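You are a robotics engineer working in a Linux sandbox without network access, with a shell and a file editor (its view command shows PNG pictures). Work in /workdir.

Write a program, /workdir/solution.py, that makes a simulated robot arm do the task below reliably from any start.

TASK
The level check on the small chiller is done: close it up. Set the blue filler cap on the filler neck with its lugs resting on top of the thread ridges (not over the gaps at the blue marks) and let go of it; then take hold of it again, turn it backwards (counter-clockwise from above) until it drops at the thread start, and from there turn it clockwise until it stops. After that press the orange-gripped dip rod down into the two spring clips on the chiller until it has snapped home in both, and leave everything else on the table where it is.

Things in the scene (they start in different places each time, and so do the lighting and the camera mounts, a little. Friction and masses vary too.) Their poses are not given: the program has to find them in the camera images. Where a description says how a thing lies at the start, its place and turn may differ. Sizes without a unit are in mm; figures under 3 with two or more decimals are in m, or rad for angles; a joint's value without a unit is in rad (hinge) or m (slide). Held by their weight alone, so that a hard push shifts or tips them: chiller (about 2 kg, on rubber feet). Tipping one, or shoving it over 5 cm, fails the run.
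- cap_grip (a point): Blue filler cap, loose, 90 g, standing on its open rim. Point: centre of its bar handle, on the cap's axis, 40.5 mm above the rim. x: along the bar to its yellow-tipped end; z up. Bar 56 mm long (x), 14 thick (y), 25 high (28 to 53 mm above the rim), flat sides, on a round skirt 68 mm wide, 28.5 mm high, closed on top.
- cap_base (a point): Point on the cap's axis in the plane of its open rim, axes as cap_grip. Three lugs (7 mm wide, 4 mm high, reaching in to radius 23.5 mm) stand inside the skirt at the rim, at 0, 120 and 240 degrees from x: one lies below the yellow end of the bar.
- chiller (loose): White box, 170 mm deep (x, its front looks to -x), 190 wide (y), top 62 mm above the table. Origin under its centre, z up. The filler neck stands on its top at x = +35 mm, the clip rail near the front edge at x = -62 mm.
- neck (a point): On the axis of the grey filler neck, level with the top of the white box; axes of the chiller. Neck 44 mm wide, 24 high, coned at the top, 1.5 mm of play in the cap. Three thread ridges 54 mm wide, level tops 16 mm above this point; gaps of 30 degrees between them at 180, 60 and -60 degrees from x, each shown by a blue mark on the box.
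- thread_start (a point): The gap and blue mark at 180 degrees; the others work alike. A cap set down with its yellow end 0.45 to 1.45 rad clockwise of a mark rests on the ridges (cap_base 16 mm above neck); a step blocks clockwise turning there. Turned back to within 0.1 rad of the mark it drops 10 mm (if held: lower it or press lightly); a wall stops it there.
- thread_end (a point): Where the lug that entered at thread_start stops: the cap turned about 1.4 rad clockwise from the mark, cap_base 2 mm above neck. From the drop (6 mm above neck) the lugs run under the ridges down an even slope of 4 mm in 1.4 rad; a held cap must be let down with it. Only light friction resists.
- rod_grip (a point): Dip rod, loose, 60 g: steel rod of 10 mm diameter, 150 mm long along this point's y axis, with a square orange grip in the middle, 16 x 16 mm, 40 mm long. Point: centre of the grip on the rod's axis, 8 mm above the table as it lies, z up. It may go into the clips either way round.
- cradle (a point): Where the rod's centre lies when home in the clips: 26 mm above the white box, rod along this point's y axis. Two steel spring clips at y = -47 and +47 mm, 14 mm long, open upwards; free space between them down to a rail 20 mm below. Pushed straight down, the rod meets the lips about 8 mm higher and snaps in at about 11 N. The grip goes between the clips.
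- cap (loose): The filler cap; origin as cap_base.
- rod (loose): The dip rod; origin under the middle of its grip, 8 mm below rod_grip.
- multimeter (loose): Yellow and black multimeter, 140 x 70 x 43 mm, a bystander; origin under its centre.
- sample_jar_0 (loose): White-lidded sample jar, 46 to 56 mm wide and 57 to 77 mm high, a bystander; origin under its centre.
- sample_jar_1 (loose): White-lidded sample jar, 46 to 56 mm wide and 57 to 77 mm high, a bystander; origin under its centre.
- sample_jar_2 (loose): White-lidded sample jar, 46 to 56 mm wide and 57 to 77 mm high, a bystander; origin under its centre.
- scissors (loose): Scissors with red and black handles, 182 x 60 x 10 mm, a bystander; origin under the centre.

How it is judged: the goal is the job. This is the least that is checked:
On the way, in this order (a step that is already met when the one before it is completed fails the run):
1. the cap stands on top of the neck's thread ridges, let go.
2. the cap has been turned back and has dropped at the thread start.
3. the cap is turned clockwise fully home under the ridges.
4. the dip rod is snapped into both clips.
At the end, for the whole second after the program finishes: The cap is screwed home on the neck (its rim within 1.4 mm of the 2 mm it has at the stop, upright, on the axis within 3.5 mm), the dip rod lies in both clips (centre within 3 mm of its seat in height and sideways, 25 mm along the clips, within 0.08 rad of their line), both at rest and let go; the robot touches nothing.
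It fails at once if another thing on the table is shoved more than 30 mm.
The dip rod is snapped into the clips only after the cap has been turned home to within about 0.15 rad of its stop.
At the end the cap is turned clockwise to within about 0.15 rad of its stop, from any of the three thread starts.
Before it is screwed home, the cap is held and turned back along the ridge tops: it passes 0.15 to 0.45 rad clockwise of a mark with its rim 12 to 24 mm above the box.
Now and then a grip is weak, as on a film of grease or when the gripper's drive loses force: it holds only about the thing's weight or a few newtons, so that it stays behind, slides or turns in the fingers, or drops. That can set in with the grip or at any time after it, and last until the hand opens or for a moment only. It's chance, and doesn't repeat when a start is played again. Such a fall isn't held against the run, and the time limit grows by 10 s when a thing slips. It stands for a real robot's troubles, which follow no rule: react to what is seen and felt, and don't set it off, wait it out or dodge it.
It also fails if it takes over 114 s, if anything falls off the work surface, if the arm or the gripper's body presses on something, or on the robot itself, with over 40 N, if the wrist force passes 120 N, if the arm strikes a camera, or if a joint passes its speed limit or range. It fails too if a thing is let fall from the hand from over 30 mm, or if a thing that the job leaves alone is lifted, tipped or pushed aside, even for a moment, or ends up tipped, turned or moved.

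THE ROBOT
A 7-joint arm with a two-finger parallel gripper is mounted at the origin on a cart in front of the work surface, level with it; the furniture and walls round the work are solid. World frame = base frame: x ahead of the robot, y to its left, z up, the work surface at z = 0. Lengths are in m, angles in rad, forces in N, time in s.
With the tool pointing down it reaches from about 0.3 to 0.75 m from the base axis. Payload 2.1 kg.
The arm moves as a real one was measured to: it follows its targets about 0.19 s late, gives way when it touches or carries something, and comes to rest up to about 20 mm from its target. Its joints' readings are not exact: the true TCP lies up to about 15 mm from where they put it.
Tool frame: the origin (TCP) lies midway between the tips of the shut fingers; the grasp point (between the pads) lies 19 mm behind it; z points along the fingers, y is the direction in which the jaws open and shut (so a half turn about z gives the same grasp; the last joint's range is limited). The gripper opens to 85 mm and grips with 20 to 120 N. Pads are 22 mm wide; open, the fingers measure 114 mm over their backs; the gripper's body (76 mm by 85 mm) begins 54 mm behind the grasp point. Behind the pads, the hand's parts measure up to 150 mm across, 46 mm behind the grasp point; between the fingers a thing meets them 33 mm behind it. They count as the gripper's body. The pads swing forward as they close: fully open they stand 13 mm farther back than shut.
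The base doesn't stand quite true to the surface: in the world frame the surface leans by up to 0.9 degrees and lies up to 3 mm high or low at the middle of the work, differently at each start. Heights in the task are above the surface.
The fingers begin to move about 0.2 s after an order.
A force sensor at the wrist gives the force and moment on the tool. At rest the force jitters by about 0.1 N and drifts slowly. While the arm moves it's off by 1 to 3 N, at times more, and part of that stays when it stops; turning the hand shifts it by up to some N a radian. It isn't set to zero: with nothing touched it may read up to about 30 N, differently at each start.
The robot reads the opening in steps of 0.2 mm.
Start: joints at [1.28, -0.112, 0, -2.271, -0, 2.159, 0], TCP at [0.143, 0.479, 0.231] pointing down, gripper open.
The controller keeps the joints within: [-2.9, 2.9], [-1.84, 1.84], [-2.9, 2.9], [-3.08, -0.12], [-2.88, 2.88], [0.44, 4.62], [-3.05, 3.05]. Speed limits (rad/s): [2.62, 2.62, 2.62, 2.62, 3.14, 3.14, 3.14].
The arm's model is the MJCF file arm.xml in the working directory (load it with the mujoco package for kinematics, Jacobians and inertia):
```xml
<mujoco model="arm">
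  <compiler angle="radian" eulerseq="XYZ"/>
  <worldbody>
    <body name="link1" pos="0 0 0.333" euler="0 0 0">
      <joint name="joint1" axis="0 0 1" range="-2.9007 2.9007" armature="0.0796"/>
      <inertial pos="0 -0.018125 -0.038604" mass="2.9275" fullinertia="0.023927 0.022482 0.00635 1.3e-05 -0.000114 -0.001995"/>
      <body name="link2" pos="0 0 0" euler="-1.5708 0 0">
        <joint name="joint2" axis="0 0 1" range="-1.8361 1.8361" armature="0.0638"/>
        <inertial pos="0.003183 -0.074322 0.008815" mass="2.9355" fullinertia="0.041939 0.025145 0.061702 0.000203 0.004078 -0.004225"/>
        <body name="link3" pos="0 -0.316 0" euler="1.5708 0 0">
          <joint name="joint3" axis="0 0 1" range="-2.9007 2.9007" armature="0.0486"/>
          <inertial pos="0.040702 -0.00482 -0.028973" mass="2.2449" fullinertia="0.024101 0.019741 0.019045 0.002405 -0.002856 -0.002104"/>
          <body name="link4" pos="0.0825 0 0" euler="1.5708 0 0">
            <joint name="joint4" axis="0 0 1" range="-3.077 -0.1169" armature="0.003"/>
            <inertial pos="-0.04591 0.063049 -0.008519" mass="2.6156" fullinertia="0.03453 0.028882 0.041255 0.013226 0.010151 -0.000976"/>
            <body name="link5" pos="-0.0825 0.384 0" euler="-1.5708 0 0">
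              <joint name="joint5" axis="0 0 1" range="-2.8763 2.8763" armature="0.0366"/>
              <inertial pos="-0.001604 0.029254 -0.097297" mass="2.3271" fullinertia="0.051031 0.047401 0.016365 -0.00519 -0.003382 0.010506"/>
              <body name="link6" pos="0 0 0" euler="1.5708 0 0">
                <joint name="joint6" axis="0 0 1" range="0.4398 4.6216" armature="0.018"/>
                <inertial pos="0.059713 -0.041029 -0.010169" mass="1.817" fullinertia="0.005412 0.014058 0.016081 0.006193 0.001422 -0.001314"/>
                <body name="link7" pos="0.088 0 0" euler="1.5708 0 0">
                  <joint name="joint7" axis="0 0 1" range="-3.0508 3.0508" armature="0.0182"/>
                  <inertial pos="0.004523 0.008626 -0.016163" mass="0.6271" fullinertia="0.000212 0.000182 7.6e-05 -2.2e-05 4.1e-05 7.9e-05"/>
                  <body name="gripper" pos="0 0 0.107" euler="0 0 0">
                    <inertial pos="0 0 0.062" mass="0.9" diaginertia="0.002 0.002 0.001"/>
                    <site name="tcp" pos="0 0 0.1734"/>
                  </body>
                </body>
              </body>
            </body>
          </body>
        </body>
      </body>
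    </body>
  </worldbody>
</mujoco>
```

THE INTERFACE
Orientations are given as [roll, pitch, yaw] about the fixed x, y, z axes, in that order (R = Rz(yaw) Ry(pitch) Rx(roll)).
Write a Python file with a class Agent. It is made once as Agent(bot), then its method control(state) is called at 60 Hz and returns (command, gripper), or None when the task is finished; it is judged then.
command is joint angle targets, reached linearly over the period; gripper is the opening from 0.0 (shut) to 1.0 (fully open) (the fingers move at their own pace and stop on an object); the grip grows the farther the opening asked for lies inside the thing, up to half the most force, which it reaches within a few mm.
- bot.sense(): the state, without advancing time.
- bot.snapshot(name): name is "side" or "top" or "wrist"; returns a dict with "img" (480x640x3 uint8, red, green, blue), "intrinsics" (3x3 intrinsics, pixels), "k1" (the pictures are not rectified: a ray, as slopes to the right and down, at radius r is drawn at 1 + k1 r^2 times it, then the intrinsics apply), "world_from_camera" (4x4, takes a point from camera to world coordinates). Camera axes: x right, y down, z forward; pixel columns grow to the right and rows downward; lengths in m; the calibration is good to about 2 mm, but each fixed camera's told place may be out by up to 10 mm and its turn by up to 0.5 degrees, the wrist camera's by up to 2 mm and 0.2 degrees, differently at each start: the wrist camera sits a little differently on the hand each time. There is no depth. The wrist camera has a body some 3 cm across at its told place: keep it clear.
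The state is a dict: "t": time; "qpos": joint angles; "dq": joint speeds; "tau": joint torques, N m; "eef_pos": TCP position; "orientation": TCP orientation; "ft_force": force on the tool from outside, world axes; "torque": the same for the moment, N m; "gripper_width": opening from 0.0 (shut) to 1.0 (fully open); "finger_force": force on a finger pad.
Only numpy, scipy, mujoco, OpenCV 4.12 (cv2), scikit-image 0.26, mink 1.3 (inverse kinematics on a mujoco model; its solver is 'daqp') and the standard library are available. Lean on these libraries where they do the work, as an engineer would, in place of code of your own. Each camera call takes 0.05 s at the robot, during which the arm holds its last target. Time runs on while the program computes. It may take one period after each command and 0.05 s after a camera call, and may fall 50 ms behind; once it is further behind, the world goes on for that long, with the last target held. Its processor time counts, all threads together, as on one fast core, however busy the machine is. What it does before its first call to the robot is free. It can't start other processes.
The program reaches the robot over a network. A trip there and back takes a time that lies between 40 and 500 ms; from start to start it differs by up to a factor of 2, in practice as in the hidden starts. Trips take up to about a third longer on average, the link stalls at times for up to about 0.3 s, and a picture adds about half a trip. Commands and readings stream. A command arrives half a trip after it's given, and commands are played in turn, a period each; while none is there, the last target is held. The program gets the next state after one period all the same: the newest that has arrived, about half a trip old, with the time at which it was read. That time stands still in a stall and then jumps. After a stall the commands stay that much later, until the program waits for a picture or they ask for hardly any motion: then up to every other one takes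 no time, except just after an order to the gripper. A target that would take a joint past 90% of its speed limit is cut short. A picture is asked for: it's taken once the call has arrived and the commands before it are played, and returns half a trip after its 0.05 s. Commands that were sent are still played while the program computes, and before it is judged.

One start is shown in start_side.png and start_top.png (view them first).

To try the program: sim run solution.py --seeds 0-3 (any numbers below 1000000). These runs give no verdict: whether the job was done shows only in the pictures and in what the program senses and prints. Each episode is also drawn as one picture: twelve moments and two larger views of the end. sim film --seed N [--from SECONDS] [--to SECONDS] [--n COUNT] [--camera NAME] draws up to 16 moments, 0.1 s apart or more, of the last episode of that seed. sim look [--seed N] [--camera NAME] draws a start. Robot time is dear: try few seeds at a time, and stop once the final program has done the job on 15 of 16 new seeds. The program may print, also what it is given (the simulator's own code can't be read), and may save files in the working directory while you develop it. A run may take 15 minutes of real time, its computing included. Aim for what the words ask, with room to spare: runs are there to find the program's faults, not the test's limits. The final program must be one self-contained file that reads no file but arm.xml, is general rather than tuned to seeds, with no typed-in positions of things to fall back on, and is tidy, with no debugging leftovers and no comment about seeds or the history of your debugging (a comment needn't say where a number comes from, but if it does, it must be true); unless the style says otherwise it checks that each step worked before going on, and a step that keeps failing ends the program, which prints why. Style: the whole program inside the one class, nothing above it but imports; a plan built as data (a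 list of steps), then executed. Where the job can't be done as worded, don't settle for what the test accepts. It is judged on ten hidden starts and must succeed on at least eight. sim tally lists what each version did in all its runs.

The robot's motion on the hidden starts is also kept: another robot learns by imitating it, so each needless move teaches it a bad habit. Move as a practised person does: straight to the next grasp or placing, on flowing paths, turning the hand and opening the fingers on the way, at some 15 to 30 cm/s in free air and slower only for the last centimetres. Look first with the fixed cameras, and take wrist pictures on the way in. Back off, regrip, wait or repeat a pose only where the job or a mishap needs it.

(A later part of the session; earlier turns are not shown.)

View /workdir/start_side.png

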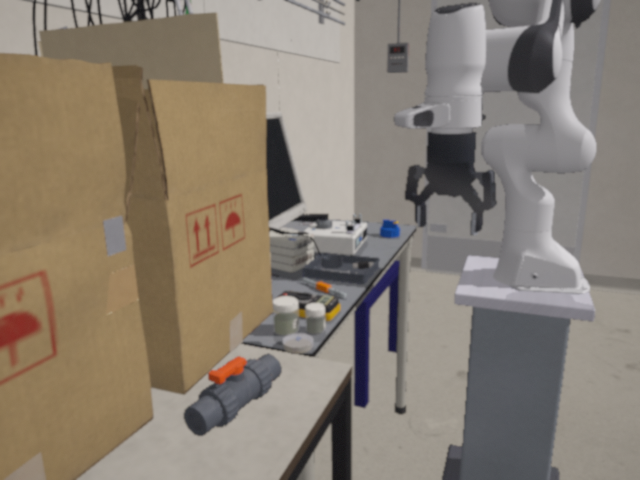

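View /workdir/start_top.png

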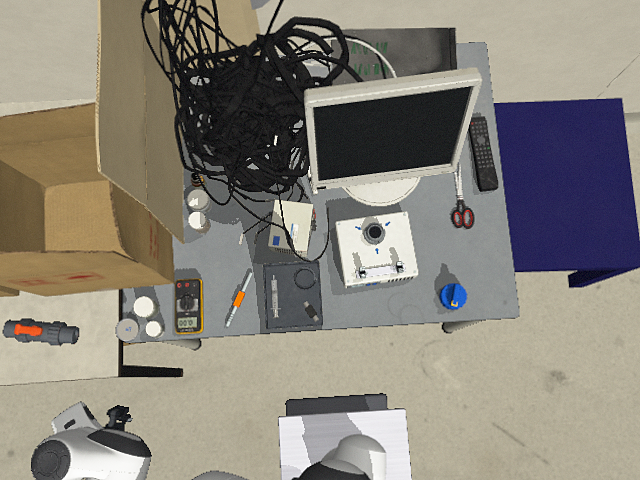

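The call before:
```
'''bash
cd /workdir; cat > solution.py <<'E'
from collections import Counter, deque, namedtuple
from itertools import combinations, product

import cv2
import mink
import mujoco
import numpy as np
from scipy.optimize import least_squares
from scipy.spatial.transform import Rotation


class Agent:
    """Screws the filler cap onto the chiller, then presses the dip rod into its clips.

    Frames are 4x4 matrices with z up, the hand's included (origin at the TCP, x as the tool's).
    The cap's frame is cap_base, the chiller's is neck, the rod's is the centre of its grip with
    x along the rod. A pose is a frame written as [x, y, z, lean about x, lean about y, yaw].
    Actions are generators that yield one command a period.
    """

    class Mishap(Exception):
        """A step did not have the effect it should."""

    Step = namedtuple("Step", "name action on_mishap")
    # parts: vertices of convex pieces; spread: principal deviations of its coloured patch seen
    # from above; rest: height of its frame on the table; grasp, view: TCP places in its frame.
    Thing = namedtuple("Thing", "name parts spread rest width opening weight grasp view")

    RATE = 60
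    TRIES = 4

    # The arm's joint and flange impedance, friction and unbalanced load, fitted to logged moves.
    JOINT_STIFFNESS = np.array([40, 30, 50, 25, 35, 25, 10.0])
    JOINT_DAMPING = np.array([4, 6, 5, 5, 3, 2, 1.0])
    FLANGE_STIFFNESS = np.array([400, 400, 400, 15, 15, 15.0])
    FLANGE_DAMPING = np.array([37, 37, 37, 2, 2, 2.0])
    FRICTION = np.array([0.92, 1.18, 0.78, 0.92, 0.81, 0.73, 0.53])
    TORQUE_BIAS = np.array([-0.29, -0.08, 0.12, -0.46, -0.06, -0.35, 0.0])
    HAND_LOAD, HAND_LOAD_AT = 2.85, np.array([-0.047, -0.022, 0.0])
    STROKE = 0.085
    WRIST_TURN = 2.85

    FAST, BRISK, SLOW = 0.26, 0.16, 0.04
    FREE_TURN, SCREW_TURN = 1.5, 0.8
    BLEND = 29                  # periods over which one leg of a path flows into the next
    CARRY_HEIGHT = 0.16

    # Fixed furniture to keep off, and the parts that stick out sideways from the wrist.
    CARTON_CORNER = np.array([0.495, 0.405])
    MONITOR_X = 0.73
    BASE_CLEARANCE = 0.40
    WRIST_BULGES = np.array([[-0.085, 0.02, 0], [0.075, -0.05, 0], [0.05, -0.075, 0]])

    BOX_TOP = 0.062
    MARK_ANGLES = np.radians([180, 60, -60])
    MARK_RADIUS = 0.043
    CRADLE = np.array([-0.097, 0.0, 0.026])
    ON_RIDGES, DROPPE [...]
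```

View /workdir/m.png

```text
1 0.10 [ 0.5274 -0.0977  0.3   ] [ 0.4349 -0.302 ] [0.4455 0.259 ] gap 0.270 lean 0.00
2 0.10 [ 0.5527 -0.1918  0.12  ] [0.4934 0.2436] [ 0.392  -0.3763] gap 0.069 lean -0.00
3 0.10 [ 0.5049 -0.1539  0.06  ] [ 0.3985 -0.3632] [0.5064 0.2816] gap 0.340 lean -0.00
4 0.10 [ 0.4674 -0.1137  0.3   ] [0.3852 0.2408] [ 0.5134 -0.3561] gap 0.150 lean 0.00
5 0.10 [ 0.4887 -0.0918  0.12  ] [ 0.3765 -0.3921] [0.5252 0.2485] gap 0.238 lean 0.00
6 0.09 [ 0.5607 -0.2442 -0.12  ] [0.5731 0.2451] [ 0.4965 -0.3893] gap 0.057 lean -0.02
9 0.12 [ 0.504  -0.1197  0.24  ] [0.4289 0.3982] [ 0.4606 -0.3337] gap 0.103 lean 0.00
10 0.10 [ 0.532  -0.1357  0.24  ] [0.4101 0.2744] [ 0.4407 -0.3211] gap 0.063 lean -0.00
11 0.10 [ 0.517 -0.136  0.   ] [0.5442 0.2182] [ 0.441  -0.3299] gap 0.099 lean -0.00
12 0.10 [ 0.5767 -0.1282 -0.12  ] [ 0.4275 -0.3097] [0.4642 0.2873] gap 0.304 lean 0.00
13 0.11 [ 0.4634 -0.1543 -0.3   ] [0.3634 0.2435] [ 0.3913 -0.3144] gap 0.079 lean -0.00
14 0.10 [ 0.548  -0.1203 -0.24  ] [ 0.3927 -0.2487] [0.5527 0.2388] gap 0.255 lean 0.00
15 0.10 [ 0.5674 -0.1537  0.3   ] [ 0.4409 -0.4228] [0.5502 0.2416] gap 0.288 lean 0.00
16 0.10 [ 0.4804 -0.1737  0.18  ] [0.4258 0.281 ] [ 0.4746 -0.3557] gap 0.083 lean -0.00
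17 0.10 [ 0.4788 -0.1683 -0.36  ] [0.4296 0.2484] [ 0.4094 -0.3926] gap 0.139 lean 0.00
18 0.10 [ 0.4927 -0.1198  0.12  ] [0.4205 0.2547] [ 0.43  -0.333] gap 0.109 lean -0.00
19 0.10 [ 0.5124 -0.1903 -0.18  ] [0.4952 0.2784] [ 0.435 -0.358] gap 0.084 lean -0.00
20 0.10 [ 0.485 -0.24   0.   ] [0.4622 0.2501] [ 0.451  -0.4332] gap 0.098 lean -0.00
21 0.10 [ 0.5324 -0.1103 -0.18  ] [ 0.5112 -0.3042] [0.5058 0.2705] gap 0.275 lean 0.00
22 0.12 [ 0.4889 -0.2219  0.06  ] [0.4648 0.2864] [ 0.4699 -0.3832] gap 0.065 lean -0.00
23 0.10 [ 0.516  -0.1723 -0.24  ] [0.4624 0.2832] [ 0.446 -0.331] gap 0.076 lean -0.00
24 0.12 [ 0.4969 -0.1219  0.06  ] [0.5153 0.2894] [ 0.412  -0.3405] gap 0.118 lean -0.00
25 0.12 [ 0.5084 -0.1303 -0.18  ] [ 0.5074 -0.2879] [0.4204 0.2732] gap 0.286 lean 0.00
26 the rod is not to be seen
27 0.11 [ 0.497 -0.116  0.   ] [ 0.4959 -0.3067] [0.4344 0.2404] gap 0.261 lean 0.00
28 0.11 [ 0.5409 -0.1819  0.06  ] [0.5326 0.2539] [ 0.3775 -0.3303] gap 0.052 lean -0.00
29 0.10 [ 0.5524 -0.1577  0.18  ] [0.4608 0.2829] [ 0.4976 -0.3089] gap 0.044 lean -0.20
30 0.10 [ 0.5284 -0.0983 -0.18  ] [ 0.4143 -0.2335] [0.5071 0.2695] gap 0.263 lean 0.00
31 0.10 [ 0.5049 -0.0899  0.06  ] [0.5199 0.2607] [ 0.5331 -0.3862] gap 0.203 lean -0.00
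32 0.10 [ 0.536  -0.1717  0.24  ] [ 0.4522 -0.3551] [0.5229 0.2907] gap 0.357 lean 0.00
33 0.10 [ 0.5689 -0.1219  0.06  ] [ 0.535  -0.2838] [0.425  0.2873] gap 0.322 lean 0.00
34 0.10 [ 0.5609 -0.1741 -0.06  ] [0.4216 0.2458] [ 0.4151 -0.3573] gap 0.097 lean 0.00
35 0.10 [ 0.456  -0.1243 -0.24  ] [ 0.4539 -0.3002] [0.4887 0.2298] gap 0.257 lean 0.00
36 0.11 [ 0.5727 -0.1238  0.12  ] [0.5329 0.2983] [ 0.4633 -0.3992] gap 0.165 lean -0.00
37 0.10 [ 0.5234 -0.0937  0.3   ] [0.3851 0.2372] [ 0.4715 -0.3001] gap 0.087 lean -0.00
38 0.10 [ 0.4647 -0.1442 -0.12  ] [ 0.409  -0.3004] [0.5641 0.2182] gap 0.277 lean 0.00
39 0.10 [ 0.5127 -0.1878  0.12  ] [ 0.3803 -0.375 ] [0.5329 0.2583] gap 0.345 lean 0.00
40 0.10 [ 0.481 -0.14   0.   ] [0.4788 0.2704] [ 0.3589 -0.3484] gap 0.113 lean 0.00
41 0.10 [ 0.5527 -0.1842 -0.12  ] [0.521  0.2633] [ 0.4563 -0.3499] gap 0.081 lean -0.00
42 0.11 [ 0.506  -0.1343 -0.42  ] [0.4272 0.317 ] [ 0.4059 -0.445 ] gap 0.230 lean -0.00
43 0.10 [ 0.4564 -0.2337  0.18  ] [0.4412 0.2512] [ 0.3899 -0.4026] gap 0.059 lean -0.00
44 0.10 [ 0.5108 -0.1763 -0.36  ] [0.4661 0.2949] [ 0.4433 -0.373 ] gap 0.113 lean 0.00
```

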